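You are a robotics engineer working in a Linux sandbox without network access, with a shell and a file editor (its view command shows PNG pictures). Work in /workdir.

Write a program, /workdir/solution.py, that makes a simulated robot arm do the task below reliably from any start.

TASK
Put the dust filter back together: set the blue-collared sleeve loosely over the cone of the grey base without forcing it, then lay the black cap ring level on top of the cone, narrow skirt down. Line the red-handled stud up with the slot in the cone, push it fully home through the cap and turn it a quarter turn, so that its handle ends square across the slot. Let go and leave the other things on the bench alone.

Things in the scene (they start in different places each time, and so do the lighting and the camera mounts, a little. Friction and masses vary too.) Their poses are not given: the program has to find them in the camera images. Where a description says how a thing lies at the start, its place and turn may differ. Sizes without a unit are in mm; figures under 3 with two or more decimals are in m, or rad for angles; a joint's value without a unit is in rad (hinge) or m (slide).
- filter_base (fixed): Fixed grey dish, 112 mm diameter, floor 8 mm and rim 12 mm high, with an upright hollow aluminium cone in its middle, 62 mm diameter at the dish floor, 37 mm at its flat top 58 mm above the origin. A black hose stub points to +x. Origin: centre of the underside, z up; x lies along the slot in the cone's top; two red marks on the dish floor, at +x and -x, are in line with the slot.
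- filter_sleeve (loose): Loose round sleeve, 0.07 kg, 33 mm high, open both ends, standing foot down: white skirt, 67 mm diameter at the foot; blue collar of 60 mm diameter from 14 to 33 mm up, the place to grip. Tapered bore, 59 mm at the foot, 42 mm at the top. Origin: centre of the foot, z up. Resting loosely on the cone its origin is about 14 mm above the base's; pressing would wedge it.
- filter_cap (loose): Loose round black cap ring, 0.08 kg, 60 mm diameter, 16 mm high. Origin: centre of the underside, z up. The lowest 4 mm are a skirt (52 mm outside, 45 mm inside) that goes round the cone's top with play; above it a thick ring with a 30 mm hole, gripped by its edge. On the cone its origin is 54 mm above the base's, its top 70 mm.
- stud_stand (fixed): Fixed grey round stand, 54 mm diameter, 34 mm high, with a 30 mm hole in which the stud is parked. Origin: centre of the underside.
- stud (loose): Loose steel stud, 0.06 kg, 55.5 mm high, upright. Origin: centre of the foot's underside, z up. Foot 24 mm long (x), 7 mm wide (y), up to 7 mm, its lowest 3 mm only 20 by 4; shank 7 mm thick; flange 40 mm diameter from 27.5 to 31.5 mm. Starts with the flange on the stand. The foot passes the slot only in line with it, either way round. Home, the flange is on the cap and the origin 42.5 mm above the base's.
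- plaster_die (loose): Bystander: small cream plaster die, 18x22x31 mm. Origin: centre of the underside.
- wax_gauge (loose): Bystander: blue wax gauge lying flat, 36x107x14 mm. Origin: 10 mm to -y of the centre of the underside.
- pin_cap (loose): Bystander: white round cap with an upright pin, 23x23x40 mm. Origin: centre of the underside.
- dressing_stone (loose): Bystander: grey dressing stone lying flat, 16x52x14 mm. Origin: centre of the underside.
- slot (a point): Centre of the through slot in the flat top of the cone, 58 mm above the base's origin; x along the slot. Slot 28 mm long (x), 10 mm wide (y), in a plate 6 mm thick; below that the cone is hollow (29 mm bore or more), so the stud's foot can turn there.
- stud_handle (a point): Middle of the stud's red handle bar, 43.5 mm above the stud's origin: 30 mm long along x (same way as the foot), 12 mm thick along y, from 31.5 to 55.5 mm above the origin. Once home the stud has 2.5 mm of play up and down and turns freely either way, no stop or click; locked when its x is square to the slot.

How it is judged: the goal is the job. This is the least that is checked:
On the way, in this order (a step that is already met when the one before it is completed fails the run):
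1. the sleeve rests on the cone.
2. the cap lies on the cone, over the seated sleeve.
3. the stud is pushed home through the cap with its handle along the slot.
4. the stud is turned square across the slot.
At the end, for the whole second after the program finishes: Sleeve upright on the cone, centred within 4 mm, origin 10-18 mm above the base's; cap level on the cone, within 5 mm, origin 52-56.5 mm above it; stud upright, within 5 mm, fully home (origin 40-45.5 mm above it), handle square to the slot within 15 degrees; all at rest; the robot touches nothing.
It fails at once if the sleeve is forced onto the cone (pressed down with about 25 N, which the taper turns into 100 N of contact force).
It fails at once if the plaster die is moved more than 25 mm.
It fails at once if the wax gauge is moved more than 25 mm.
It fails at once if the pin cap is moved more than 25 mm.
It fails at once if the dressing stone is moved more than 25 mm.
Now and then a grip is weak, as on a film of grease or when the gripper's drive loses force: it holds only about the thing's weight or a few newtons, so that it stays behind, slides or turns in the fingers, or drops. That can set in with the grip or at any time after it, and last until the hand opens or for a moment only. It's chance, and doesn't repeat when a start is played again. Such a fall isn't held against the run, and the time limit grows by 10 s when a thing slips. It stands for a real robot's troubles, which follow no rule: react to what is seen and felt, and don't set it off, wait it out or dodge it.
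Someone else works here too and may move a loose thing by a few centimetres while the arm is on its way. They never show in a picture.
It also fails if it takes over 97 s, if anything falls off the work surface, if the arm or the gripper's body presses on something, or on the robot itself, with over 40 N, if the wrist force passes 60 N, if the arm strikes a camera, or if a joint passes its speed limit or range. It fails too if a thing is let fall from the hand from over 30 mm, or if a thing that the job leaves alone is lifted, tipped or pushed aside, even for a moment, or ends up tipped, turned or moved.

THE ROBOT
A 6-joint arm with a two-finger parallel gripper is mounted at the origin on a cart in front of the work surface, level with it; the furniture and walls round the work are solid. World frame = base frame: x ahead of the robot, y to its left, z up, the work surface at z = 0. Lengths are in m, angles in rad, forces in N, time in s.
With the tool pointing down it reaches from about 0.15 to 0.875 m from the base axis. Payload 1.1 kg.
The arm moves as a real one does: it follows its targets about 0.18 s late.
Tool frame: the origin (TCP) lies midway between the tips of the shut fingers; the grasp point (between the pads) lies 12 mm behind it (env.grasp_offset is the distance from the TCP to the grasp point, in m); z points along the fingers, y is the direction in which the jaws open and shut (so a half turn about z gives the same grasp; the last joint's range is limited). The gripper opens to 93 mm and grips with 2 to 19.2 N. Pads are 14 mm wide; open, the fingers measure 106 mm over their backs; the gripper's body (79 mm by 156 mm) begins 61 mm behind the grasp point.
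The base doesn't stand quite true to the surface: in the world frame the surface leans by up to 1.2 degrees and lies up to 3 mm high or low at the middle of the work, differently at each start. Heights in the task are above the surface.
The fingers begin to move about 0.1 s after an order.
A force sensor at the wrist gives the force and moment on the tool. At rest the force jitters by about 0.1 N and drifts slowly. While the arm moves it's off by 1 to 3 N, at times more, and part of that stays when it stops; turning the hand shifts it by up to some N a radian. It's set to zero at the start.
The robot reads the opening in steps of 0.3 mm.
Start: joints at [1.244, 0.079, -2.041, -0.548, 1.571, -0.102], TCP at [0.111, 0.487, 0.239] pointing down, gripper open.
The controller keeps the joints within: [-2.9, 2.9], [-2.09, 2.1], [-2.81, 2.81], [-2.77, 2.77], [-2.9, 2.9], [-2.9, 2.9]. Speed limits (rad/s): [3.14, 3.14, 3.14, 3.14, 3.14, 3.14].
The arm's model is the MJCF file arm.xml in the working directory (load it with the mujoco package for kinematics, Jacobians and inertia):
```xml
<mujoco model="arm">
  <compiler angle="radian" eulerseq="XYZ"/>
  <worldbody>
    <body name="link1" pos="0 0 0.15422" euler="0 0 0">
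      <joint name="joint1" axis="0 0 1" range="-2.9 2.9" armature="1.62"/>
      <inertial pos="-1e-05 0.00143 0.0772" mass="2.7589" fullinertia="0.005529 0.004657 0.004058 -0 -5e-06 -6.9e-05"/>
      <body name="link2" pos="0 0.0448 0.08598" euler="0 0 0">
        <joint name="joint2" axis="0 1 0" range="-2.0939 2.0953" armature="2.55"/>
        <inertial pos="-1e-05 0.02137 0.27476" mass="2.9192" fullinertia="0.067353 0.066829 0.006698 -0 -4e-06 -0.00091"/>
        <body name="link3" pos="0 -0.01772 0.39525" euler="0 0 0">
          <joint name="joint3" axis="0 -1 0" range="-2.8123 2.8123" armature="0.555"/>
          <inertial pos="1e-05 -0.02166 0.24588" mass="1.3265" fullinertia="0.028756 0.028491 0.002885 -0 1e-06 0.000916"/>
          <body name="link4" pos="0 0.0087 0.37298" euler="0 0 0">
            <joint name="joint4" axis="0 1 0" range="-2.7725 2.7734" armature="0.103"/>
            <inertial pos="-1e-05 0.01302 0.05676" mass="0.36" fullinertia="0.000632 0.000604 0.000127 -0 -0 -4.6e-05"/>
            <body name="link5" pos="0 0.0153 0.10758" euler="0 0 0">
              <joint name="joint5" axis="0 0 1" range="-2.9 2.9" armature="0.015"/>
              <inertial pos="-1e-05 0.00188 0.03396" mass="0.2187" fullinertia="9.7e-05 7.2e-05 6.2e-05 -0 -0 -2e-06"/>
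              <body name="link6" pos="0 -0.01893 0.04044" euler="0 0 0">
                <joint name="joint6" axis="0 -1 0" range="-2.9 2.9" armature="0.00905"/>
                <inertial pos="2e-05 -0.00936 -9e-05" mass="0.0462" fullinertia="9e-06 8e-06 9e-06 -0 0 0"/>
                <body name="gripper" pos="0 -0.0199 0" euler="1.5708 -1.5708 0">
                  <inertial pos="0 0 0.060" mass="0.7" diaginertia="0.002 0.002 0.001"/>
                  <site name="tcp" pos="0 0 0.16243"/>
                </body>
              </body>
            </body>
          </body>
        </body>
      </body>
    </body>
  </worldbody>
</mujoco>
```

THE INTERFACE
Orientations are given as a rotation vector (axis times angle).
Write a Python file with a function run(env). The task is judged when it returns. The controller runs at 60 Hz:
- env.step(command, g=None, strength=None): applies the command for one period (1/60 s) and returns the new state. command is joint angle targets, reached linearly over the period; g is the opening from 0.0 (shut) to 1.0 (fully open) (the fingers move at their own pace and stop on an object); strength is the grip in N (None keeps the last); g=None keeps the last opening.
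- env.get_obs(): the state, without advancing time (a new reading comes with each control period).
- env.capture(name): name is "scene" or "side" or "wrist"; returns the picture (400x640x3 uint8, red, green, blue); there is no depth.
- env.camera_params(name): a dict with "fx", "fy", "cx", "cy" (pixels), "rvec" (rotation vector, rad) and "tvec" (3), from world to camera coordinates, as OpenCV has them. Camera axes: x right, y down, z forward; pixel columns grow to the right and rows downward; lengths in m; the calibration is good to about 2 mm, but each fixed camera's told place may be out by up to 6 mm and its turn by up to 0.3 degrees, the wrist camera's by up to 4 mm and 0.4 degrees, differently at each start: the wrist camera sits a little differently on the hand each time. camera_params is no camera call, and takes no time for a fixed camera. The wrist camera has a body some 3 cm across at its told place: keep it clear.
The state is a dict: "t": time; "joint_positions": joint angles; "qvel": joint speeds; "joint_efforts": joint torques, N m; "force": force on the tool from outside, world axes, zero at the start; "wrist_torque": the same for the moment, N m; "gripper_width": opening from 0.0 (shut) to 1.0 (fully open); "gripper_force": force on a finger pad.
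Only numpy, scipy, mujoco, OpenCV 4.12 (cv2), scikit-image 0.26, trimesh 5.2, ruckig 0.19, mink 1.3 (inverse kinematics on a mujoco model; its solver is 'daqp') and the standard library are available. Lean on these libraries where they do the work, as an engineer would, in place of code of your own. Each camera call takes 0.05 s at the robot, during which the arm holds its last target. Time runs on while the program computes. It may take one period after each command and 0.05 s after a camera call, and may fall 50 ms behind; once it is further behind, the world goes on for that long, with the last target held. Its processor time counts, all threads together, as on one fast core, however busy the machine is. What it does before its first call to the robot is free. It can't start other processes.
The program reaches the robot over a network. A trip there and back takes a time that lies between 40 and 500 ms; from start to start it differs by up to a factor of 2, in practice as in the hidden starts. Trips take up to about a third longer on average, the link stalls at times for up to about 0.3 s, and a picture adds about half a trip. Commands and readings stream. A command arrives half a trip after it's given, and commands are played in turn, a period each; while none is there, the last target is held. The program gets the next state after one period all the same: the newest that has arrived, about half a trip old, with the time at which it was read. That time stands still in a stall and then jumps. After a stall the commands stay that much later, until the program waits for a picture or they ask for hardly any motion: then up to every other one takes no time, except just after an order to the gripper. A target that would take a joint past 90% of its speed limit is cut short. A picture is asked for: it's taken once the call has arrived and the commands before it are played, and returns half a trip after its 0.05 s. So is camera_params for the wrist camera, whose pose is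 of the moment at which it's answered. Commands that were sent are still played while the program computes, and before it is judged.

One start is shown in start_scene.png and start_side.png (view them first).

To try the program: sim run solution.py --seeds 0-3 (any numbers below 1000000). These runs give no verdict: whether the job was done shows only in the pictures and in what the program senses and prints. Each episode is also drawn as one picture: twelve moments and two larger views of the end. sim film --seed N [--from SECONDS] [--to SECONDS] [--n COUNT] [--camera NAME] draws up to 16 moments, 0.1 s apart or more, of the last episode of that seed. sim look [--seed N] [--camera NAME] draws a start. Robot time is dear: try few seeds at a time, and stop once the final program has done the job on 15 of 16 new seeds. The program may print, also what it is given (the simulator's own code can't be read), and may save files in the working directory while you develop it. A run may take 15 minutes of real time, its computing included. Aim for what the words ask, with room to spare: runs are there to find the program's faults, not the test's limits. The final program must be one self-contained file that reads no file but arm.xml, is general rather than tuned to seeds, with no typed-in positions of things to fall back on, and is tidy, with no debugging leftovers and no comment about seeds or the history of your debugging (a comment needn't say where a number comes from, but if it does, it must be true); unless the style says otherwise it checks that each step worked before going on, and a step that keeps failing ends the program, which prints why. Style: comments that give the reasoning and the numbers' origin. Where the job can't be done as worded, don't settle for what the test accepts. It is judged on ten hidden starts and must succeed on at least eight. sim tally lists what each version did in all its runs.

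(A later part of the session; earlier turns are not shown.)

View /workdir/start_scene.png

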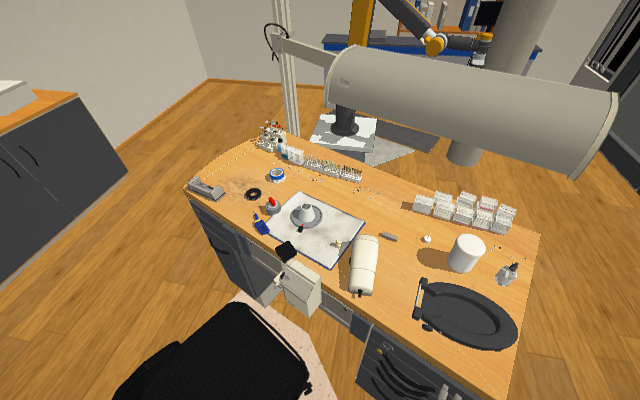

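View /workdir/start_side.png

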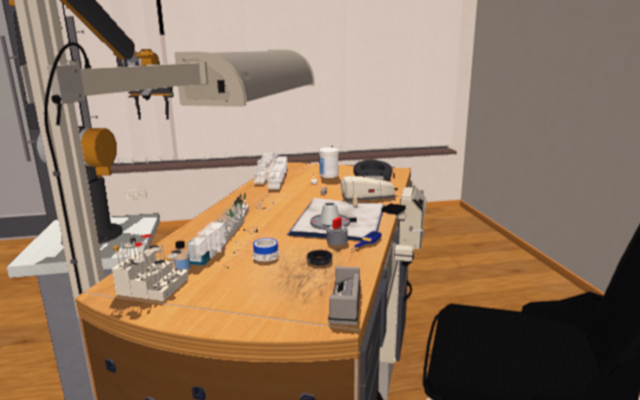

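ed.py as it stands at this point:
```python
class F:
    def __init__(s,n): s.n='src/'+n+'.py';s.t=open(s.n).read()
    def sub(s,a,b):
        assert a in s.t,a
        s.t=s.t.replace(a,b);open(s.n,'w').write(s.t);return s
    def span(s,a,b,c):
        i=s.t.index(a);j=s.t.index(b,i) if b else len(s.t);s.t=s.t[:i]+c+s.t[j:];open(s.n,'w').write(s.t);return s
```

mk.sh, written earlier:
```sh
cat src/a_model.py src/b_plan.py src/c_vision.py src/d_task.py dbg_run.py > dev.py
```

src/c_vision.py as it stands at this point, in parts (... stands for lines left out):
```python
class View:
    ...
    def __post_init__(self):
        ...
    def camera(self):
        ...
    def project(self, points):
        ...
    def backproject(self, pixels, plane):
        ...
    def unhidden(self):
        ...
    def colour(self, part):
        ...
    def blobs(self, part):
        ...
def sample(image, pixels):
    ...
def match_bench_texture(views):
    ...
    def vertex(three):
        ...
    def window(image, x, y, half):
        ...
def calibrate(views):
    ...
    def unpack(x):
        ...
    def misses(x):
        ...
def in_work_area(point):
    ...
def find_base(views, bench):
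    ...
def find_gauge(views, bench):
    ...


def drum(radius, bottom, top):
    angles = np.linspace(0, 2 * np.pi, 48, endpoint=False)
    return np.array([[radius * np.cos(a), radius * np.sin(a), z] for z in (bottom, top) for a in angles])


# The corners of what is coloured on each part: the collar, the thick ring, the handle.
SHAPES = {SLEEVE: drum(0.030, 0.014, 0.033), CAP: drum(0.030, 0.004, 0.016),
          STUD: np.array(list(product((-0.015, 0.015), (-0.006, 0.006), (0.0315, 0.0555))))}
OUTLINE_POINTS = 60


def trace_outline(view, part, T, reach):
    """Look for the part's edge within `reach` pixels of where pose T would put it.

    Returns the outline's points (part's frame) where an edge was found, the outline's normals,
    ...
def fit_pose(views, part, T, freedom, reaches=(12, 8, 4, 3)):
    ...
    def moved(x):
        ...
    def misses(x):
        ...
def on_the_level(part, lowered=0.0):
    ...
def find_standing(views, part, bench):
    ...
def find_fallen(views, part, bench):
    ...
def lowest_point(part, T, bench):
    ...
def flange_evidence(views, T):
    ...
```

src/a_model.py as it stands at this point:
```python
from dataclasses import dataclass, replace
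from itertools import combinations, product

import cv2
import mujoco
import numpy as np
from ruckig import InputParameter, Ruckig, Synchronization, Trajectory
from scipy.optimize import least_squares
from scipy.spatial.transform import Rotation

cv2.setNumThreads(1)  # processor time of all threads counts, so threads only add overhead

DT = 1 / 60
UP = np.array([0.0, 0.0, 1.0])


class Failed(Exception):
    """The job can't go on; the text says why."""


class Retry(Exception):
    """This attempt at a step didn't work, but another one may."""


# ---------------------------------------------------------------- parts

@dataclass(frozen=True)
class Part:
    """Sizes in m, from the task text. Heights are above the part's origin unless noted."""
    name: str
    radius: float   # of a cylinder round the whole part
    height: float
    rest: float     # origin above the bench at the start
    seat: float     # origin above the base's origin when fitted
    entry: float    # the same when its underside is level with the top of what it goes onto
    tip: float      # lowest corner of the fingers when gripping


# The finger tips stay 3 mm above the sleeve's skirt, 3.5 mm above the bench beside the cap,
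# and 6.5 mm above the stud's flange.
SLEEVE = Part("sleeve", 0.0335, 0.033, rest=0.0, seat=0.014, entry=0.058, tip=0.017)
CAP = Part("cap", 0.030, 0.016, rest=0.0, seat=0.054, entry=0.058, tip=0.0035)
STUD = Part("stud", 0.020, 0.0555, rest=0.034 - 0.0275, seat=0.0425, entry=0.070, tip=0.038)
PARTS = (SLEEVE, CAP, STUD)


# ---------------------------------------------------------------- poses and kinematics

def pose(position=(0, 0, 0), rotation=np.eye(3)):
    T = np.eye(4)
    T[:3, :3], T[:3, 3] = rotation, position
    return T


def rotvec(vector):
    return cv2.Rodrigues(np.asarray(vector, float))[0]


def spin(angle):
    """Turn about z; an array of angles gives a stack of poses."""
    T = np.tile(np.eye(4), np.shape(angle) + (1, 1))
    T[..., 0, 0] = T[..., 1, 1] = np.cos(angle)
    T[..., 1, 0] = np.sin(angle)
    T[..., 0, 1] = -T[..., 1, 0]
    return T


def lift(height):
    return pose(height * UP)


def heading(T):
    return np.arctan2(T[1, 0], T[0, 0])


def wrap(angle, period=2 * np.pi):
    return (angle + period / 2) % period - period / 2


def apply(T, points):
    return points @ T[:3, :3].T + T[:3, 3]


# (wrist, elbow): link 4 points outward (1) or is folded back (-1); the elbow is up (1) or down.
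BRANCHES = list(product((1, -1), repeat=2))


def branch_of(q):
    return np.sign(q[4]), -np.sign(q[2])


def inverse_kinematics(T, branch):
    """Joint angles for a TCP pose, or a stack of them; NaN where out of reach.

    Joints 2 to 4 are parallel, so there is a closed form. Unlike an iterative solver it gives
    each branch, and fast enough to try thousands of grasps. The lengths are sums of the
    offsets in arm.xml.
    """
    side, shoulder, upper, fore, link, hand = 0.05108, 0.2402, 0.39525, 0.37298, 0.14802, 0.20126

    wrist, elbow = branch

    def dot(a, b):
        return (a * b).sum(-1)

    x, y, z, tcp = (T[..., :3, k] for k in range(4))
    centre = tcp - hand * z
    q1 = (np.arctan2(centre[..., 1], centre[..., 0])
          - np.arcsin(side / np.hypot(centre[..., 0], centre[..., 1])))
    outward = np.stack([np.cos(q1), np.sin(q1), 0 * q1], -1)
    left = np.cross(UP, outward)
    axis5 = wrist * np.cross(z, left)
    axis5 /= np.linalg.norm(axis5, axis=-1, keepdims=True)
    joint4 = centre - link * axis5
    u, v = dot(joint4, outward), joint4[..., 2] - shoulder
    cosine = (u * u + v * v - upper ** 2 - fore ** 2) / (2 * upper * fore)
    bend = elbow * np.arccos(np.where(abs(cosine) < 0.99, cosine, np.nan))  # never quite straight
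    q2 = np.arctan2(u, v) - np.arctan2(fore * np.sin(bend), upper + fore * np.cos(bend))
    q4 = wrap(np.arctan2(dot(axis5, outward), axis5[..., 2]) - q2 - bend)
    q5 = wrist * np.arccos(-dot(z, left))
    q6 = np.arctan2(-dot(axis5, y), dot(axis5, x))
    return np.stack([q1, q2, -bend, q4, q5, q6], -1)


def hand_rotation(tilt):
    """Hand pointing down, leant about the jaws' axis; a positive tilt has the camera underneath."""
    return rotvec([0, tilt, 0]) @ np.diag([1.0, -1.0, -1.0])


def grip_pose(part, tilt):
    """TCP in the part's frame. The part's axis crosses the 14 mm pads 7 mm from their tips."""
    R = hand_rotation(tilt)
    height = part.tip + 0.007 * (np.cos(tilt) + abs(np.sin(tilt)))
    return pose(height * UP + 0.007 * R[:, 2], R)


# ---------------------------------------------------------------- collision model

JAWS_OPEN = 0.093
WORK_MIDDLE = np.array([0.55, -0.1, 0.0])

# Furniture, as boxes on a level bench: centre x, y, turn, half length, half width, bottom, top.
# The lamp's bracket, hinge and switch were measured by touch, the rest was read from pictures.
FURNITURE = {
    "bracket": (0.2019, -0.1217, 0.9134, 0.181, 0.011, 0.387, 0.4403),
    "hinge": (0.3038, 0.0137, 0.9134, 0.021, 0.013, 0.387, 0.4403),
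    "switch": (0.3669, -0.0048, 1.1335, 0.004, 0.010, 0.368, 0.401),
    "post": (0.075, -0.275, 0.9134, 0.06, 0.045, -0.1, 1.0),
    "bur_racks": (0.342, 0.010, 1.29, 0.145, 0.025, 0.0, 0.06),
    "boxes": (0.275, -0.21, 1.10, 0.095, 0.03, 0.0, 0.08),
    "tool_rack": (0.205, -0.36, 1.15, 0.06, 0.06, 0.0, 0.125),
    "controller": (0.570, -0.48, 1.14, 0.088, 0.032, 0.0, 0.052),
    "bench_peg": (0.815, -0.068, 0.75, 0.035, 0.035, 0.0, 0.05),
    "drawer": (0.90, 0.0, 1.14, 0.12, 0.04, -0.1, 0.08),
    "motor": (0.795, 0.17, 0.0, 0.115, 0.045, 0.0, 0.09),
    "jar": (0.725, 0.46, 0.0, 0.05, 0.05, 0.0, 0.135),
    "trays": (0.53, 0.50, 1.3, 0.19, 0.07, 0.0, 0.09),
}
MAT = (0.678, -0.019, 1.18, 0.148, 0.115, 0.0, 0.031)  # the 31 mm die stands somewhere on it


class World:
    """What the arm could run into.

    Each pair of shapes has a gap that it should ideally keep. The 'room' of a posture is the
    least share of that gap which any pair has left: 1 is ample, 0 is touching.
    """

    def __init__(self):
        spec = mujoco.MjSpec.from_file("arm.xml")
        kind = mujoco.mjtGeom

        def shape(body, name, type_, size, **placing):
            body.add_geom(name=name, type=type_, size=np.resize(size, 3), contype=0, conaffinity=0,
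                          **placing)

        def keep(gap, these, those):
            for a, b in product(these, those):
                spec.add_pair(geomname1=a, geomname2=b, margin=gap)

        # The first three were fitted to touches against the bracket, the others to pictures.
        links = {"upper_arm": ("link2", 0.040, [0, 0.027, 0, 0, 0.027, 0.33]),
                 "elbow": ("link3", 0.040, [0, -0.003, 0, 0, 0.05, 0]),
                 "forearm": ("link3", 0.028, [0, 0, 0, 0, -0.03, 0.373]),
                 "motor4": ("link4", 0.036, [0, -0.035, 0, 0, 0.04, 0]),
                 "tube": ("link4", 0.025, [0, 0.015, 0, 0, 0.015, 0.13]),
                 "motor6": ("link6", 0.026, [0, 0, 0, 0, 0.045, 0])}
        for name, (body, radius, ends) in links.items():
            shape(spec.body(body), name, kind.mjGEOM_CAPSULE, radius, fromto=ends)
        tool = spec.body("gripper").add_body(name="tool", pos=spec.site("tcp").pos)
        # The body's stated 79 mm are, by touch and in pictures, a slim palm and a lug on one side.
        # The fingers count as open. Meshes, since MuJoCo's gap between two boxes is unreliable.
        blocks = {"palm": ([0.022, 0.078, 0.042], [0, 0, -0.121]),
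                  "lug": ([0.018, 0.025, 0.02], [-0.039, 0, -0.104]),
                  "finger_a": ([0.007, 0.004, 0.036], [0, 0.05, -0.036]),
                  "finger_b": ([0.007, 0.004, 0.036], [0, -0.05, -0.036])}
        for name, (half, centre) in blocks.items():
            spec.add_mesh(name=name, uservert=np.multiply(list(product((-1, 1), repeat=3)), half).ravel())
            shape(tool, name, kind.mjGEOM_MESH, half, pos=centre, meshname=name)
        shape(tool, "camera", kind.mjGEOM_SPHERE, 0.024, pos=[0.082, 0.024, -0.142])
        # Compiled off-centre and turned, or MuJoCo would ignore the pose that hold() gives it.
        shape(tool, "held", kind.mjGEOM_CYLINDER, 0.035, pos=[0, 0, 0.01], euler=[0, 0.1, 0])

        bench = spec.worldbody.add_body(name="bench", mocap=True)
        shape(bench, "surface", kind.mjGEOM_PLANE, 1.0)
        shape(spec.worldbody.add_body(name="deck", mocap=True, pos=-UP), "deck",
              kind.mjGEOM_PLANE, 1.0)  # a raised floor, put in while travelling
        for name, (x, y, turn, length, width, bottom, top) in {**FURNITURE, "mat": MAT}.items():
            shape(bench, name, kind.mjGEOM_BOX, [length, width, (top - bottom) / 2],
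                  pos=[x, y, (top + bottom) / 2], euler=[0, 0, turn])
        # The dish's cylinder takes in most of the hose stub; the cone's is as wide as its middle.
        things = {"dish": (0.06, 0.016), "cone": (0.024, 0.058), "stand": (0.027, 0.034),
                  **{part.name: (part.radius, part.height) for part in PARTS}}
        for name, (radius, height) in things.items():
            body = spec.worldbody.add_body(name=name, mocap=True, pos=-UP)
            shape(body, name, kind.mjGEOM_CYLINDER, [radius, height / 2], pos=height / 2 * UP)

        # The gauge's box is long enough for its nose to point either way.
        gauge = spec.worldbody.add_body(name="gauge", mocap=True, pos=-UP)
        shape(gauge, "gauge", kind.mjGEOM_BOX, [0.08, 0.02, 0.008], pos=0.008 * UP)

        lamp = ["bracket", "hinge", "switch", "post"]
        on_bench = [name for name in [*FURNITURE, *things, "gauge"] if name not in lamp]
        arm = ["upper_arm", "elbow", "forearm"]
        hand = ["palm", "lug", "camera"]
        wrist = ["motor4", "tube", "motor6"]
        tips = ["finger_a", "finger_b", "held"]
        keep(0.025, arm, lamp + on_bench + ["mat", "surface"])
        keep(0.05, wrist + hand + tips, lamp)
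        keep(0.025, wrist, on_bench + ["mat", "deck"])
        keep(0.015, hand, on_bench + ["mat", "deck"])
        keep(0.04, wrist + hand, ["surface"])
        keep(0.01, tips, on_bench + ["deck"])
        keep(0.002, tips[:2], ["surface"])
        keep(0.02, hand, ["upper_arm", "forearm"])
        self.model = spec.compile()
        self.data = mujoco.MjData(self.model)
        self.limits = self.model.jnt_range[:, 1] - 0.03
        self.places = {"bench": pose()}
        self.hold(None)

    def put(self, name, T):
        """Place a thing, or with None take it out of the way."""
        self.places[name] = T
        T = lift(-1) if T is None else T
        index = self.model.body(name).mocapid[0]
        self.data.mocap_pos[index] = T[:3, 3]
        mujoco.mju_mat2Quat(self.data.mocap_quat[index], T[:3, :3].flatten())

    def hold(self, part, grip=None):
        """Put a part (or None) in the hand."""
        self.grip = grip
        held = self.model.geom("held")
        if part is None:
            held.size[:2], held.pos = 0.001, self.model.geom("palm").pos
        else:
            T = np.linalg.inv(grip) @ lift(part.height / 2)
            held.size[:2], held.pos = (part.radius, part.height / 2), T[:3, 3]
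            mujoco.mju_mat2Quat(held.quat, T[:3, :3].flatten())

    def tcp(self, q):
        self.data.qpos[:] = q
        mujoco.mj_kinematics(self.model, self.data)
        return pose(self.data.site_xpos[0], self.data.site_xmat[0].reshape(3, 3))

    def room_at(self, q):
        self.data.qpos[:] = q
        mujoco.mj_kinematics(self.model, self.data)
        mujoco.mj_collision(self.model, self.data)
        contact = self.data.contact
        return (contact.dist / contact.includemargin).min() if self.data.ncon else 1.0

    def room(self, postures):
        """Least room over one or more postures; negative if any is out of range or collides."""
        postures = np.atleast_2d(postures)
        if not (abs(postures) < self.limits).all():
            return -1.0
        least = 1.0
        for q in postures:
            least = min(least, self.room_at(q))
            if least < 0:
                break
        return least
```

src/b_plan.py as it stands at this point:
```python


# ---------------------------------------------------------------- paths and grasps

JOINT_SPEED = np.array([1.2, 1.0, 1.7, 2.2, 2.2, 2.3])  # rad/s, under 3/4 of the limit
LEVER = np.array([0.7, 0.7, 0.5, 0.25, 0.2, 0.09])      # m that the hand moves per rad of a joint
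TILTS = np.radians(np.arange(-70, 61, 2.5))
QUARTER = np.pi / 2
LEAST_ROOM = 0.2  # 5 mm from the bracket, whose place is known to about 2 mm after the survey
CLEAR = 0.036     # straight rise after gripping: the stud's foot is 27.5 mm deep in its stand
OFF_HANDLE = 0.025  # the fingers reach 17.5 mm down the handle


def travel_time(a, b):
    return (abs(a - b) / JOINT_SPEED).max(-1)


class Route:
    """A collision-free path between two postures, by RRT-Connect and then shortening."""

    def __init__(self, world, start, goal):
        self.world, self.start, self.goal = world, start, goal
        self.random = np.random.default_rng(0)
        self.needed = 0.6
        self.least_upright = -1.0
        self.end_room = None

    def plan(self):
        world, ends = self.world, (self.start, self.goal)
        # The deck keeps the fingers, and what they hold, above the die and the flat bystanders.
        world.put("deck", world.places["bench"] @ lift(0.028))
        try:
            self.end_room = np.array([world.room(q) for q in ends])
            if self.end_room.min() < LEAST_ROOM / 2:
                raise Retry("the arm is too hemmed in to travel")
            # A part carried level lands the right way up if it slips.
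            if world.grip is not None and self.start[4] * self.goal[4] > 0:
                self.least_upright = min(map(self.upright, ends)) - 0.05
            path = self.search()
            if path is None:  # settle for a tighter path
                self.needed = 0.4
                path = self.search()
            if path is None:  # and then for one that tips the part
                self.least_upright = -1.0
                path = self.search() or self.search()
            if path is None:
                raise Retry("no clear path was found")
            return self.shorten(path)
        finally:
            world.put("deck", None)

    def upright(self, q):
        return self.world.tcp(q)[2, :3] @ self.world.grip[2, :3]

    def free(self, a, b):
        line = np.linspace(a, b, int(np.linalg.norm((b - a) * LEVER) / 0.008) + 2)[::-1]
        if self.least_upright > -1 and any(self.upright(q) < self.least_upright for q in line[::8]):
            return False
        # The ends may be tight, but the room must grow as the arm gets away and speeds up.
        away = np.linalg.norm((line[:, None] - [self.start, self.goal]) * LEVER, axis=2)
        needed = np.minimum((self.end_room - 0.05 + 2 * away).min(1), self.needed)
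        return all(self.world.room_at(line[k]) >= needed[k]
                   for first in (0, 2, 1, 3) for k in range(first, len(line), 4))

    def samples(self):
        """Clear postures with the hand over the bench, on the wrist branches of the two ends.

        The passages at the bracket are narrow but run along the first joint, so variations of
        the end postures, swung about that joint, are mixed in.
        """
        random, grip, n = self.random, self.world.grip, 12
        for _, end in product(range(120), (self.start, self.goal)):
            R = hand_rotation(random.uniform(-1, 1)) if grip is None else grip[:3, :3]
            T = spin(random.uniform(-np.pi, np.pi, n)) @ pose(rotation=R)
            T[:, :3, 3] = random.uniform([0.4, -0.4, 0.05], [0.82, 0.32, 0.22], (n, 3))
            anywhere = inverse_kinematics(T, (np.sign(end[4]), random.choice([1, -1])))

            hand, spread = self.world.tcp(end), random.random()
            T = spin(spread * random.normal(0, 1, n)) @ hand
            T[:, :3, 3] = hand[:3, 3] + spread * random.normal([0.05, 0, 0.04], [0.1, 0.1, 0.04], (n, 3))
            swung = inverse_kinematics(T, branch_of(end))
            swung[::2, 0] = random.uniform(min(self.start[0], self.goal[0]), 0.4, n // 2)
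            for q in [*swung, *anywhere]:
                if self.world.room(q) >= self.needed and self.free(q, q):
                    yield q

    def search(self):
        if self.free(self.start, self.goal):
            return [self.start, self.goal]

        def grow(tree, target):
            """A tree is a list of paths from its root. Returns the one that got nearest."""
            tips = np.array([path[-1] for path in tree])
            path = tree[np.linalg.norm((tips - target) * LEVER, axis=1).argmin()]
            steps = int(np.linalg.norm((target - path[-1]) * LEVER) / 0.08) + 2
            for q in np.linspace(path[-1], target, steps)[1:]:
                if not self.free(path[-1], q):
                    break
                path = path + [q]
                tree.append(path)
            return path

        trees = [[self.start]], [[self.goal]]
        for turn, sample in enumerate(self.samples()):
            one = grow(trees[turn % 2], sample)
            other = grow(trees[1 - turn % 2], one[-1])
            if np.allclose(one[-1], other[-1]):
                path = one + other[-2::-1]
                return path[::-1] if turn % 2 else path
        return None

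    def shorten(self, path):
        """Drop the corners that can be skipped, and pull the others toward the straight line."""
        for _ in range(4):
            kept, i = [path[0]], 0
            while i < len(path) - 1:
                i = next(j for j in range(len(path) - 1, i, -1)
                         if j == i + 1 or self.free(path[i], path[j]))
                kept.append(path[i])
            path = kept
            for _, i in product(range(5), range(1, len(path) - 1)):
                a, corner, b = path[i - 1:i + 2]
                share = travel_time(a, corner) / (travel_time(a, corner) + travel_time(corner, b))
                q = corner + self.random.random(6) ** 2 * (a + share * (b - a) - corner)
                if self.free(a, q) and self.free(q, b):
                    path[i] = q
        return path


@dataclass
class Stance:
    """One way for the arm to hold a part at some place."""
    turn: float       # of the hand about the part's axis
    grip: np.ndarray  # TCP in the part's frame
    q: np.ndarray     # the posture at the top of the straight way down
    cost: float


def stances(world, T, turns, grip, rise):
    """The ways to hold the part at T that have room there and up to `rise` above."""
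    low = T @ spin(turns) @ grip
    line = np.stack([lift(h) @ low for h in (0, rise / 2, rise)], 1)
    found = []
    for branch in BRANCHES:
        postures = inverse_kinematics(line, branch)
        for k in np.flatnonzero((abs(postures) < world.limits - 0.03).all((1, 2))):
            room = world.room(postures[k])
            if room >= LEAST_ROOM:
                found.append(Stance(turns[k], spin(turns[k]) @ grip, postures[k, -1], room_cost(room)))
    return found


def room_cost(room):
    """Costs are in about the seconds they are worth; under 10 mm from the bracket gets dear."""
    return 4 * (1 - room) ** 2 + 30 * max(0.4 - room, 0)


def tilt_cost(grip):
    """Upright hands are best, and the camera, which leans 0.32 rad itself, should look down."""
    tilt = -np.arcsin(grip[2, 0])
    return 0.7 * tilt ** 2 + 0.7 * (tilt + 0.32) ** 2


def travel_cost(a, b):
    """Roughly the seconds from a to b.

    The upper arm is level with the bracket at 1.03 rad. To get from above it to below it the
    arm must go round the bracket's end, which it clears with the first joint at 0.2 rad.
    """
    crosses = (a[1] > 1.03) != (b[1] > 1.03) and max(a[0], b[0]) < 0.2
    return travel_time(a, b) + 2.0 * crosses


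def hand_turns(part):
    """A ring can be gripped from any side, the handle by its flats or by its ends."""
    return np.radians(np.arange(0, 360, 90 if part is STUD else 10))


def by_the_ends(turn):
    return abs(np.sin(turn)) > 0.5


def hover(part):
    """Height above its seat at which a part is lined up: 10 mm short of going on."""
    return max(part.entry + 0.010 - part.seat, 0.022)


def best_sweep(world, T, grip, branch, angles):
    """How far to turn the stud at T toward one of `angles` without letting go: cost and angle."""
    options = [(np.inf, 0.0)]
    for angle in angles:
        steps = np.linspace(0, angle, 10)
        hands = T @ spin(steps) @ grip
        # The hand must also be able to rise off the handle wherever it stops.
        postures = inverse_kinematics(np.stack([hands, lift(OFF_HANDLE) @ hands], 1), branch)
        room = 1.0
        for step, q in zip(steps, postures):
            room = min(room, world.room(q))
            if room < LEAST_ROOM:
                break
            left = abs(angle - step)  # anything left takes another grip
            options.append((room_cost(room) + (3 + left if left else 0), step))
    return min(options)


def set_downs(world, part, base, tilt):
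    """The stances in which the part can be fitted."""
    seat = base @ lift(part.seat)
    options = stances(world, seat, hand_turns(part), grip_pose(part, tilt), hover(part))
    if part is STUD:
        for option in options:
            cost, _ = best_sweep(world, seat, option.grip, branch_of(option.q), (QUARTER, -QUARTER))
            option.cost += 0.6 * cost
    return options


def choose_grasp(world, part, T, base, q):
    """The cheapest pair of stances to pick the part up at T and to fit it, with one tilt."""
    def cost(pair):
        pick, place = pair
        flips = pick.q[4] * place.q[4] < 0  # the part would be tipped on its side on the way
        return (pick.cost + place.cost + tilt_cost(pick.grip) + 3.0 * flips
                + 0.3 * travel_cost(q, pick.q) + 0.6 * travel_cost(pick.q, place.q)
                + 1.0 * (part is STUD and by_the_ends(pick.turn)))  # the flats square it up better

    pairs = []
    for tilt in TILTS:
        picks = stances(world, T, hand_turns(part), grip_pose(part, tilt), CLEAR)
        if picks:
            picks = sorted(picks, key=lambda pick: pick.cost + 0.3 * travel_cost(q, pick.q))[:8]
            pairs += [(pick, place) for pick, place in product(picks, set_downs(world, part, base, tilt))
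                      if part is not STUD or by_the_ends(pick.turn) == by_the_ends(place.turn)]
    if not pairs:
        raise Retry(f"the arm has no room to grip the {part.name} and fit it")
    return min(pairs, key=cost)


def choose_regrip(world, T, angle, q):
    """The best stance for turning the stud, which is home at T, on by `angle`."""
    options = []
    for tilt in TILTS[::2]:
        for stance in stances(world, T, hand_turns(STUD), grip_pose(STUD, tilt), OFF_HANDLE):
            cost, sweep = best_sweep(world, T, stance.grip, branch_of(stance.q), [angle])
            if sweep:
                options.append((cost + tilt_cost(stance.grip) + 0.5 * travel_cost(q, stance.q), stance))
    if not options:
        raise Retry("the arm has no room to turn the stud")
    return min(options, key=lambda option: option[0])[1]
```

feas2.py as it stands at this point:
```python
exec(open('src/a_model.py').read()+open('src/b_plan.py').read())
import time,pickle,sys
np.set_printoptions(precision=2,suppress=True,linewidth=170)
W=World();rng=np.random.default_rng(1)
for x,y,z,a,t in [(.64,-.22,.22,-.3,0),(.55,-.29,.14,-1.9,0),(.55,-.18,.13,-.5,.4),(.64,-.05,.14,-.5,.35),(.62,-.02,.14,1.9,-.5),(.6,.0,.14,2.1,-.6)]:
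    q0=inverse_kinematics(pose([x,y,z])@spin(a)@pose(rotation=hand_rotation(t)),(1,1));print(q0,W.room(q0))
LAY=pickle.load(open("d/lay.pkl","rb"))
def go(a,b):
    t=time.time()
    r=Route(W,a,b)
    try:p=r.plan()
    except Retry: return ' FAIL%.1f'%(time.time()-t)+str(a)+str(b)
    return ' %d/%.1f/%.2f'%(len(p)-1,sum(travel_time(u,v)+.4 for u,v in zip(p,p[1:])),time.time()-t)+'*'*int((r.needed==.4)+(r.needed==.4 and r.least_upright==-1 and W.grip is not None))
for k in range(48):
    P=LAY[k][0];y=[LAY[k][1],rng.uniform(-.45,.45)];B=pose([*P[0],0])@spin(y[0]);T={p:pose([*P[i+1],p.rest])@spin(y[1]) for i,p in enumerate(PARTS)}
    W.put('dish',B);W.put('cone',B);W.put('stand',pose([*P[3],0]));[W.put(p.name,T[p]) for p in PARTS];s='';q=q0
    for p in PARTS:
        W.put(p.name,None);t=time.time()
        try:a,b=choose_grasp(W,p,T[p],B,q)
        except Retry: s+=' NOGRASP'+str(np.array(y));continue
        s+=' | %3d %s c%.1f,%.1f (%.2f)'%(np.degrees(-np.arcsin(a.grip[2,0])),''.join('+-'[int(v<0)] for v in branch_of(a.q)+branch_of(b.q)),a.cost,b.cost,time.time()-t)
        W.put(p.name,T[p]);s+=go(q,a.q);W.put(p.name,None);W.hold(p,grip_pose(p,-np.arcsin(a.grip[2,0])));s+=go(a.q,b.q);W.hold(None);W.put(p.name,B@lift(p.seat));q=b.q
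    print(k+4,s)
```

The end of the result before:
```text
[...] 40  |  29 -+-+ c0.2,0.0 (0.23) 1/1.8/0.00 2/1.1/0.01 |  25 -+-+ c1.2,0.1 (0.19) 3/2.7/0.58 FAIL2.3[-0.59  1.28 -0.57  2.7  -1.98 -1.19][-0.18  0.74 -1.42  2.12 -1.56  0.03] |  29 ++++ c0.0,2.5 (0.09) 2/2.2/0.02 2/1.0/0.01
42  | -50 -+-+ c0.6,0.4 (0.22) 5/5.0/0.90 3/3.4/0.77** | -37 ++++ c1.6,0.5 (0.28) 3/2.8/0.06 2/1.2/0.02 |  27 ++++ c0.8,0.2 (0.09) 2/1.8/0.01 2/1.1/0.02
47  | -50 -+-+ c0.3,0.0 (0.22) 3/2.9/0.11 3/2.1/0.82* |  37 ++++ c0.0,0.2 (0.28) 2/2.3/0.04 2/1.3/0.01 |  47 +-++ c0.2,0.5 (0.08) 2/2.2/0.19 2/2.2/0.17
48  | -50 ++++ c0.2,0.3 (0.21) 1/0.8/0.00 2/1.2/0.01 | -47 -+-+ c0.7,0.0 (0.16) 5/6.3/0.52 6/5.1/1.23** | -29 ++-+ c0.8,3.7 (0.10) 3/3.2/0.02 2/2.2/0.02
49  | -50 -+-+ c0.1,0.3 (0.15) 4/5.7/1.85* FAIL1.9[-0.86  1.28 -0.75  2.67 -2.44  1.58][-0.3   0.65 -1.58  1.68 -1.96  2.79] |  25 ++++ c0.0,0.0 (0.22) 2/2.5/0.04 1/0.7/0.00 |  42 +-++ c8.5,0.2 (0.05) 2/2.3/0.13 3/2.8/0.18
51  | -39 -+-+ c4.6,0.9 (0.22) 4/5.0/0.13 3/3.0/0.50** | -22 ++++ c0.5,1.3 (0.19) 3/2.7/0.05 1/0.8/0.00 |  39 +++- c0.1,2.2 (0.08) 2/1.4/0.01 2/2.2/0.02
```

```bash
cd /workdir; python - <<'E'
from ed import F
f=F('c_vision')
f.span('# The corners of what','OUTLINE_POINTS =','''# The corners of what is coloured on each part: the collar, the thick ring, the handle. Their
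# edges are rounded, so in pictures they measure up to 1.3 mm less than the task's sizes.
SHAPES = {SLEEVE: drum(0.0295, 0.0145, 0.0325), CAP: drum(0.0297, 0.004, 0.0155),
          STUD: np.array(list(product((-0.0145, 0.0145), (-0.0054, 0.0054), (0.0326, 0.0542))))}
''')
f=F('a_model')
f.span('def inverse_kinematics','def hand_rotation','''def dot(a, b):
    return (a * b).sum(-1)


def wrist_angles(q1, T, wrist):
    """Pitch of link 4 from the vertical, and joints 5 and 6, that give the hand T's attitude."""
    x, y, z = (T[..., :3, k] for k in range(3))
    outward = np.stack([np.cos(q1), np.sin(q1), 0 * q1], -1)
    left = np.cross(UP, outward)
    link4 = wrist * np.cross(z, left)
    return (np.arctan2(dot(link4, outward), link4[..., 2]), wrist * np.arccos(-dot(z, left)),
            np.arctan2(-dot(link4, y), dot(link4, x)))


def inverse_kinematics(T, branch):
    """Joint angles for a TCP pose, or a stack of them; NaN where out of reach.

    Joints 2 to 4 are parallel, so there is a closed form. Unlike an iterative solver it gives
    each branch, and fast enough to try thousands of grasps.
    """
    wrist, elbow = branch
    x, y, z = np.moveaxis(T[..., :3, 3] - HAND * T[..., :3, 2], -1, 0)  # where axes 5 and 6 meet
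    q1 = np.arctan2(y, x) - np.arcsin(SIDE / np.hypot(x, y))
    pitch, q5, q6 = wrist_angles(q1, T, wrist)
    u = x * np.cos(q1) + y * np.sin(q1) - LINK4 * np.sin(pitch)
    v = z - SHOULDER - LINK4 * np.cos(pitch)
    cosine = (u * u + v * v - UPPER_ARM ** 2 - FOREARM ** 2) / (2 * UPPER_ARM * FOREARM)
    bend = elbow * np.arccos(np.where(abs(cosine) < 1, cosine, np.nan))
    q2 = np.arctan2(u, v) - np.arctan2(FOREARM * np.sin(bend), UPPER_ARM + FOREARM * np.cos(bend))
    return np.stack([q1, q2, -bend, wrap(pitch - q2 - bend), q5, q6], -1)


''').sub('# (wrist, elbow)','''# Sums of the offsets in arm.xml.
SIDE, SHOULDER, UPPER_ARM, FOREARM, LINK4, HAND = 0.05108, 0.2402, 0.39525, 0.37298, 0.14802, 0.20126
# (wrist, elbow)''')
f=F('b_plan')
f.span('    def samples','    def search','''    def samples(self):
        """Clear postures with the hand over the bench, turned much as at one of the two ends.

        They are drawn by joint angles, not by hand poses: the way under the lamp needs an almost
        straight elbow, which hardly any hand pose gives.
        """
        random, n = self.random, 12
        for _, end in product(range(100), (self.start, self.goal)):
            q1 = random.choice([self.start[0], self.goal[0], 0, PAST_LAMP], n) + random.normal(0, 0.07, n)
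            q2 = random.uniform(0.3, 1.75, n)
            drop = random.uniform(0.28, 0.46, n) - SHOULDER - UPPER_ARM * np.cos(q2)  # to joint 4
            forearm = np.arccos(np.clip(drop / FOREARM, -1, 1))
            hand = spin(q1 - end[0] + random.normal(0, 2 * random.random(), n)) @ self.world.tcp(end)
            pitch, q5, q6 = wrist_angles(q1, hand, np.sign(end[4]))
            q4 = end[3] + wrap(pitch - forearm - end[3])
            limits = self.world.limits - 0.01
            for q in np.clip(np.c_[q1, q2, q2 - forearm, q4, q5, q6], -limits, limits):
                if self.world.room_at(q) >= 0.8 and self.free(q, q):
                    yield q

''').sub('QUARTER = np.pi / 2\n','QUARTER = np.pi / 2\nPAST_LAMP = 0.25  # angle of the first joint at which the arm is well past the end of the bracket\n')
f.sub("round the bracket's end, which it clears with the first joint at 0.2 rad.","round the bracket's end.").sub("(a[1] > 1.03) != (b[1] > 1.03) and max(a[0], b[0]) < 0.2","(a[1] > 1.03 and a[0] < 0) != (b[1] > 1.03 and b[0] < 0)")
f.span('            path = self.search()','        finally','''            for self.needed, sag in (0.6, 0.05), (0.5, 0.3), (0.4, 2.0), (0.4, 2.0):
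                self.least_upright = level - sag  # cosines: within 18 degrees, 45, then anyhow
                if path := self.search():
                    return self.shorten(path)
            raise Retry("no clear path was found")
''').sub('''            if world.grip is not None and self.start[4] * self.goal[4] > 0:
                self.least_upright = min(map(self.upright, ends)) - 0.05
''','''            can_stay_level = world.grip is not None and self.start[4] * self.goal[4] > 0
            level = min(map(self.upright, ends)) if can_stay_level else -1.0
''')
f.sub('''        for k in np.flatnonzero((abs(postures) < world.limits - 0.03).all((1, 2))):
''','''        # Some range and some bend of the elbow are kept in reserve for small corrections.
        usable = (abs(postures) < world.limits - 0.03).all(2) & (abs(postures[..., 2]) > 0.2)
        for k in np.flatnonzero(usable.all(1)):
''')
E
sed -i 's/int((r.needed==.4)+(r.needed==.4 and r.least_upright==-1 and W.grip is not None))/round((.6-r.needed)*10)/' feas2.py; python feas2.py | grep -E "FAIL|NOG|\*|c[3-9]|,[4-9]"
```

```text
5  | -32 ++++ c0.0,0.0 (0.26) 1/0.7/0.00 2/1.1/0.01 | -39 -+-+ c0.0,0.1 (0.21) 4/5.1/0.07 4/3.7/0.41* |  55 -+++ c0.5,3.4 (0.05) 3/2.4/0.02 4/3.9/0.09
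15  |  27 ++++ c0.0,1.3 (0.22) 1/1.3/0.00 2/1.4/0.02 | -29 -+-+ c0.0,0.0 (0.17) 3/3.2/0.04 2/1.2/0.01 |  14 ++++ c0.2,4.1 (0.12) 2/2.9/0.02 2/1.0/0.01
22  |  47 +++- c0.1,0.2 (0.20) 1/1.6/0.00 3/2.7/0.04 | -22 ++++ c0.1,0.7 (0.23) 3/4.6/0.07 1/1.0/0.00 |  52 +-+- c7.6,14.1 (0.04) 4/3.1/0.08 2/1.1/0.02
36  | -39 -+-+ c0.0,0.0 (0.20) 4/4.4/0.07 3/3.0/0.06 |  25 -+-+ c0.3,0.1 (0.30) 2/2.1/0.01 2/1.0/0.01 |  22 ++++ c0.8,4.1 (0.08) 2/2.1/0.01 2/1.1/0.01
42  | -50 -+-+ c0.6,0.4 (0.20) 3/4.1/0.06 6/5.5/0.49* | -37 ++++ c1.6,0.5 (0.25) 3/3.3/0.06 3/1.6/0.02 |  27 ++++ c0.8,0.2 (0.08) 2/1.5/0.01 2/1.1/0.01
49  | -50 -+-+ c0.1,0.3 (0.16) 4/5.0/0.05 4/3.5/0.06 |  25 ++++ c0.0,0.0 (0.21) 3/2.8/0.03 1/0.7/0.00 |  42 +-++ c8.5,0.2 (0.05) 2/2.3/0.01 2/2.2/0.02
51  | -45 -+-+ c1.3,5.1 (0.21) 3/3.9/0.06 2/1.2/0.02 | -42 -+-+ c0.4,0.0 (0.22) 4/3.9/0.07 3/2.1/0.03 |  39 +++- c0.1,2.2 (0.11) 2/2.1/0.02 2/2.2/0.02
```

```bash
cd /workdir; sh mk.sh; sim run dev.py --seeds 0; sim run dev.py --seeds 2-4
```

```text
seed 0: ran (64.32 s, 1.45 s of it while the program computed)
  peaks (forces smoothed over 0.04 s; joint_speed as a share of its limit): {'wrist_N': 5.61, 'joint_speed': 0.74}
  printed:
    12.1 found sleeve <[ 490.3 -159.9    0.9] r[0.7 0.1 0. ]> 0.9859
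    12.1 found cap <[456.6  -5.9   2.9] r[0.7 0.1 0. ]> 0.9956
    12.1 found stud <[ 577.8 -240.8    6.2] r[ 0.7  0.1 -3.3]> 0.9837
    12.1 bench [ 0.002 -0.013  1.   ] [ 0.55  -0.1    0.002] <[658.8 -65.1   1.8] r[  0.7   0.3 -33.3]> <[  84.7   20.7 -141.1] r[-14.5 -13.9  89.1]>
    12.1 grasp {turn 330 tilt 18 [-0.43  0.52 -1.94 -0.58  1.61  0.09] c1.4} {turn 290 tilt 18 [-0.27  0.67 -1.69 -0.78  1.89  1.53] c1.2}
    15.1 sight sleeve <[ 0.1 -0.3  0. ] r[ 0.  0. -0.]> 1
    17.0 jaws 0.05982 19
    20.0 in hand sleeve <[ 0. -0. -0.] r[ 0. -0. -0.]> 0.9778
    22.6 lowered 0.002078 [-0.288 -1.646 -1.082]
    24.2 placed sleeve <[ 0.2 -0.4  0. ] r[-0.  0. -0.]> 0.8333
    24.2 grasp {turn 20 tilt -22 [-0.22  0.71 -1.63  2.04 -1.79  2.61] c0.7} {turn 110 tilt -22 [-0.29  0.69 -1.7  -0.78  1.97 -1.64] c0.1}
    28.2 sight cap <[-0.6 -1.2 -0. ] r[ 0.  0. -0.]> 1
    30.1 jaws 0.06012 19
    35.1 in hand cap <[ 0.  0. -0.] r[-0. -0.  0.]> 1
    36.8 lowered 0.0006544 [-0.13   0.24  -0.306]
    38.4 placed cap <[0.2 0.1 0. ] r[-0.  0. -0.]> 0.9667
    38.4 grasp {turn 0 tilt 7 [-0.46  0.63 -1.7  -0.64  1.53 -0.41] c0.5} {turn 0 tilt 7 [-0.2   0.64 -1.56 -0.5   1.63  0.38] c0.4}
    40.4 sight stud <[-0.1 -0.2 -0. ] r[ 0.  -0.  -0.1]> 0.9833
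    42.5 jaws 0.01172 18.91
    42.5 WEAK 10.674713104963303 0.012024484536082475
    The stud: it slipped out of the fingers.
    45.2 search stud <[ 577.3 -240.1    6.2] r[ 0.7  0.1 -2.6]> 1
    45.2 grasp {turn 0 tilt 7 [-0.46  0.63 -1.71 -0.64  1.53 -0.42] c0.4} {turn 0 tilt 7 [-0.2   0.64 -1.56 -0.5   1.63  0.38] c0.4}
    46.6 sight stud <[-0.1 -0.   0. ] r[-0.   0.   0.2]> 1
    48.7 jaws 0.01172 18.97
    51.3 in hand stud <[0.  0.4 0. ] r[-0. -0. -0.]> 0.9167
    56.6 in hand stud <[0.  0.3 0. ] r[0. 0. 0.]> 0.9722
    56.6 lowered -0.0002355 [-1.073 -1.042  5.668]
    59.6 turned True -1.571
    62.6 placed stud <[-0.   0.1  0. ] r[  0.    0.  -89.9]> 0.95
    Done: the sleeve and the cap are on and the stud is locked.
    closest (0.0083, ('bur_racks', 'lug'), 30.6917)
    d/r174783.pkl
seed 0 drawn, picture: /workdir/pics/film_17_0.png
1 run
seed 2: ran (79.38 s, 1.81 s of it while the program computed)
  peaks (forces smoothed over 0.04 s; joint_speed as a share of its limit): {'wrist_N': 9.41, 'joint_speed': 0.74}; upsets: ['filter_sleeve was moved 19 mm at 5.1 s']
  printed:
    12.0 found sleeve <[ 565.7 -317.6   -5.1] r[ 0.9 -0.2  0. ]> 0.722
    12.0 found cap <[482.8 -27.8  -0.9] r[ 0.9 -0.2  0. ]> 0.996
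    12.0 found stud <[ 657.4 -257.3    2.6] r[ 0.9 -0.1 -8.6]> 0.9934
    12.0 bench [-0.003 -0.016  1.   ] [ 0.55  -0.1   -0.002] <[674.8 -86.2  -1.2] r[  0.9   0.  -28.2]> <[  85.5   22.2 -142.8] r[-14.2 -14.3  88.8]>
    12.0 grasp {turn 30 tilt -50 [-0.82  1.29 -0.64  2.53 -2.43  1.92] c0.1} {turn 80 tilt -50 [-0.42  1.39 -0.33  2.71 -2.42  1.95] c0.0}
    18.7 sight sleeve <[-0.5 -1.3  0. ] r[ 0. -0. -0.]> 1
    20.6 jaws 0.05982 19
    23.4 in hand sleeve <[-0.  0.  0.] r[-0. -0.  0.]> 1
    26.7 lowered 0.004077 [-0.257 -1.822 -0.958]
    28.3 placed sleeve <[ 0.7 -1.3  0. ] r[0. 0. 0.]> 1
    28.3 grasp {turn 270 tilt -45 [ 0.12  1.12 -1.16  2.54 -0.81 -1.41] c0.9} {turn 320 tilt -45 [-0.02  1.39 -0.27  2.69 -0.88 -2.1 ] c0.1}
    32.1 sight cap <[-0.4 -1.   0. ] r[ 0. -0. -0.]> 1
    34.1 jaws 0.06012 19
    37.1 in hand cap <[-0.1  0.1 -0. ] r[0. 0. 0.]> 0.9333
    38.7 lowered 0.0008201 [-0.631  0.31  -0.66 ]
    40.3 placed cap <[-0.2 -0.1  0. ] r[0. 0. 0.]> 1
    40.3 grasp {turn 0 tilt 42 [-0.4   1.76  0.65  1.18  1.41 -0.2 ] c0.0} {turn 0 tilt 42 [-0.25  1.79  0.82  1.34  1.74  0.17] c2.3}
    42.8 sight stud <[ 0.9 -0.7 -0. ] r[ 0.  -0.   0.1]> 0.95
    44.8 jaws 0.01172 18.96
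    47.1 in hand stud <[ 0.   0.3 -0. ] r[-0.  0.  0.]> 0.9474
    47.9 WEAK 9.624799489974976 0.012024484536082475
    52.1 in hand stud <[ 0.   0.5 -0. ] r[ 0. -0.  0.]> 0.3421
    52.1 in hand2 stud <[ 6.5 -0.6 -3.7] r[ 0.  -0.1 -0. ]> 0.9535
    52.1 lowered 0.002216 [-0.533 -0.384  5.365]
    53.5 in hand stud <[-0.  0.  0.] r[-0. -0.  0.]> 1
    55.6 in hand stud <[ 0.  0. -0.] r[-0.  0. -0.]> 0.9767
    55.6 lowered 0.02716 [-0.424 -0.053 -0.878]
    56.4 in hand stud <[0. 0. 0.] r[0. 0. 0.]> 0.9535
    60.5 in hand stud <[0. 0. 0.] r[ 0.  0. -0.]> 0.9535
    60.5 lowered 0.01496 [ 0.16  -0.391  5.378]
    61.4 in hand stud <[ 0.  0. -0.] r[-0. -0. -0.]> 0.9535
    66.1 in hand stud <[ 0. -0. -0.] r[-0. -0.  0.]> 0.9767
    66.1 lowered 0.002077 [-0.643 -0.827  6.533]
    67.1 in hand stud <[ 0.  0. -0.] r[-0.  0. -0.]> 0.9767
    69.0 in hand stud <[-0. -0. -0.] r[0. 0. 0.]> 0.9767
    69.0 lowered 0.002296 [ 1.291 -1.29   3.9  ]
    70.0 in hand stud <[-0.  0.  0.] r[ 0.  0. -0.]> 0.9767
    73.5 in hand stud <[-0.  -0.1 -0. ] r[-0.  0.  0.]> 1
    73.5 lowered 0.002246 [-0.72  -3.983  5.424]
    74.5 in hand stud <[-0.  -0.1  0. ] r[-0. -0.  0.]> 0.9767
    76.7 in hand stud <[-0. -0. -0.] r[-0. -0.  0.]> 0.907
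    76.7 lowered 0.002372 [ 0.471 -0.812  2.052]
    77.6 in hand stud <[-0. -0. -0.] r[-0. -0. -0.]> 0.9767
    Stopped: the stud does not go down onto its seat.
    closest (0.013, ('elbow', 'hinge'), 35.2167)
    d/r274817.pkl
seed 3: ran (65.66 s, 1.78 s of it while the program computed)
  peaks (forces smoothed over 0.04 s; joint_speed as a share of its limit): {'wrist_N': 6.15, 'joint_speed': 0.74}; upsets: ['filter_sleeve was moved 25 mm at 5.0 s']
  printed:
    12.2 found sleeve <[ 590.  -298.4   -4.2] r[ 0.4 -1.1  0. ]> 0.6959
    12.2 found cap <[ 534.  -210.6   -4.6] r[ 0.4 -1.1  0. ]> 0.9652
    12.2 found stud <[689.  -85.3   5.8] r[  0.7  -1.  -26.3]> 0.9595
    12.2 bench [-0.019 -0.007  1.   ] [ 0.55  -0.1   -0.003] <[505.4 115.3  -2.7] r[ 0.4 -1.1  5.5]> <[  81.9   22.1 -141. ] r[-14.4 -14.   89. ]>
    12.2 grasp {turn 300 tilt -18 [-0.5   1.31 -0.42  2.71 -1.43 -2.62] c0.0} {turn 340 tilt -18 [ 0.17  0.8  -1.32  2.29 -1.45 -2.74] c0.0}
    18.7 sight sleeve <[-0.4 -1.3  0. ] r[-0. -0.  0.]> 1
    20.5 jaws 0.06012 19
    22.1 WEAK 9.360178167116828 0.05982181056701032
    25.1 in hand sleeve <[ 0.  -0.  -2.4] r[ 0. -0.  0.]> 0.9545
    28.6 lowered 0.002365 [-2.008 -5.649  2.373]
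    30.3 placed sleeve <[-0.3 -1.5  0. ] r[-0.  0. -0.]> 1
    30.3 grasp {turn 230 tilt -22 [-0.35  0.66 -1.89 -0.85  1.22  1.95] c0.5} {turn 310 tilt -22 [ 0.25  0.53 -2.25 -1.45  1.24  0.99] c0.0}
    34.4 sight cap <[-0.8 -0.1  0. ] r[-0. -0.  0.]> 1
    36.4 jaws 0.05982 19
    39.9 in hand cap <[-0.  -0.2 -0. ] r[-0. -0.  0.]> 0.8889
    41.7 lowered 0.0005983 [-0.288 -0.469 -0.855]
    43.5 placed cap <[-0.1 -0.4  0. ] r[-0.  0. -0.]> 0.8833
    43.5 grasp {turn 0 tilt 42 [-0.24  1.83  0.79  1.25  1.73  0.15] c0.0} {turn 0 tilt 42 [ 0.12  0.58 -1.56  0.15  1.59  0.01] c0.0}
    47.2 sight stud <[ 1.9 -0.2 -0. ] r[0.  0.  0.5]> 0.9667
    49.2 jaws 0.01172 19
    53.0 in hand stud <[0.  0.2 0. ] r[ 0. -0. -0.]> 0.9211
    58.4 in hand stud <[0.  0.2 0. ] r[ 0. -0. -0.]> 0.8947
    58.4 lowered -0.0005265 [-0.674 -0.684  4.996]
    61.3 turned True 1.571
    63.8 placed stud <[ 0.6  0.2 -0. ] r[ 0.   0.  90.4]> 0.9167
    Done: the sleeve and the cap are on and the stud is locked.
    closest (0.009300000000000001, ('drawer', 'finger_a'), 46.1)
    d/r1948821.pkl
seed 4: ran (67.21 s, 1.62 s of it while the program computed)
  peaks (forces smoothed over 0.04 s; joint_speed as a share of its limit): {'wrist_N': 5.3, 'joint_speed': 0.74}
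  printed:
    11.8 found sleeve <[ 499.4 -355.9    5.1] r[-0.1  0.8  0. ]> 0.9389
    11.8 found cap <[ 518.  -229.5    4.7] r[-0.1  0.8  0. ]> 1
    11.8 found stud <[645.9 -53.9   9.2] r[ 0.1  0.8 33.9]> 0.9389
    11.8 bench [0.013 0.001 1.   ] [ 0.55  -0.1    0.004] <[673.2  55.8   2.2] r[ -0.3   0.7 -29. ]> <[  81.6   22.8 -145.9] r[-14.3 -14.1  89.2]>
    11.8 grasp {turn 260 tilt -25 [-0.58  1.22 -0.64  2.68 -1.16 -2.01] c0.3} {turn 0 tilt -25 [ 0.07  1.26 -0.4   2.69 -1.34 -2.61] c1.2}
    17.7 sight sleeve <[-0.4 -0.9  0. ] r[ 0. -0.  0.]> 1
    19.5 jaws 0.06012 19
    22.7 in hand sleeve <[ 0.  -0.1  1.3] r[-0.  0. -0.]> 1
    25.2 lowered 0.002423 [ 0.338 -0.406 -0.381]
    26.8 placed sleeve <[ 0.5 -1.1 -0. ] r[ 0. -0. -0.]> 1
    26.8 grasp {turn 220 tilt -32 [-0.35  0.66 -1.79 -0.56  1.08  2.18] c0.9} {turn 280 tilt -32 [ 0.14  0.79 -1.41 -0.33  1.07  2.12] c0.6}
    32.1 sight cap <[-0.1  0.1  0. ] r[ 0. -0.  0.]> 1
    33.9 jaws 0.05952 19
    36.8 in hand cap <[-0.   0.1 -0. ] r[ 0.  0. -0.]> 1
    38.7 lowered 0.0006997 [ 0.858  0.528 -1.164]
    40.2 placed cap <[-0.4  0.1  0. ] r[ 0. -0. -0.]> 1
    40.2 grasp {turn 270 tilt 22 [-0.24  0.71 -1.5  -0.33  1.83  0.7 ] c0.6} {turn 90 tilt 22 [ 0.1   0.72 -1.4  -0.3   1.25 -0.93] c4.4}
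    42.7 sight stud <[-0.4 -0.3  0. ] r[-0. -0. -0.]> 0.9167
    44.5 jaws 0.02976 18.99
    47.5 in hand stud <[-0.  0.  0.] r[-0.  0.  0.]> 1
    52.8 in hand stud <[-0.  0.  0.] r[ 0.  0. -0.]> 1
    52.8 lowered -0.000427 [-0.469  0.6    5.069]
    53.9 turned True -0.1745
    56.8 placed stud <[0.4 0.4 0. ] r[  0.   -0.  -10.4]> 1
    56.8 regrip {turn 0 tilt -50 [ 0.17  0.88 -1.83 -1.78  0.95  0.65] c3.6} -1.389
    60.8 jaws 0.01172 18.97
    61.0 WEAK 10.68918764591217 0.012024484536082475
    63.3 turned True -1.389
    65.5 placed stud <[ 0.2  0.3 -0. ] r[  0.    0.  -89.7]> 1
    Done: the sleeve and the cap are on and the stud is locked.
    closest (0.0062, ('motor', 'lug'), 62.4)
    d/r1147357.pkl
seed 2 drawn, picture: /workdir/pics/film_20_2.png
seed 3 drawn, picture: /workdir/pics/film_20_3.png
seed 4 drawn, picture: /workdir/pics/film_20_4.png
3 run
```

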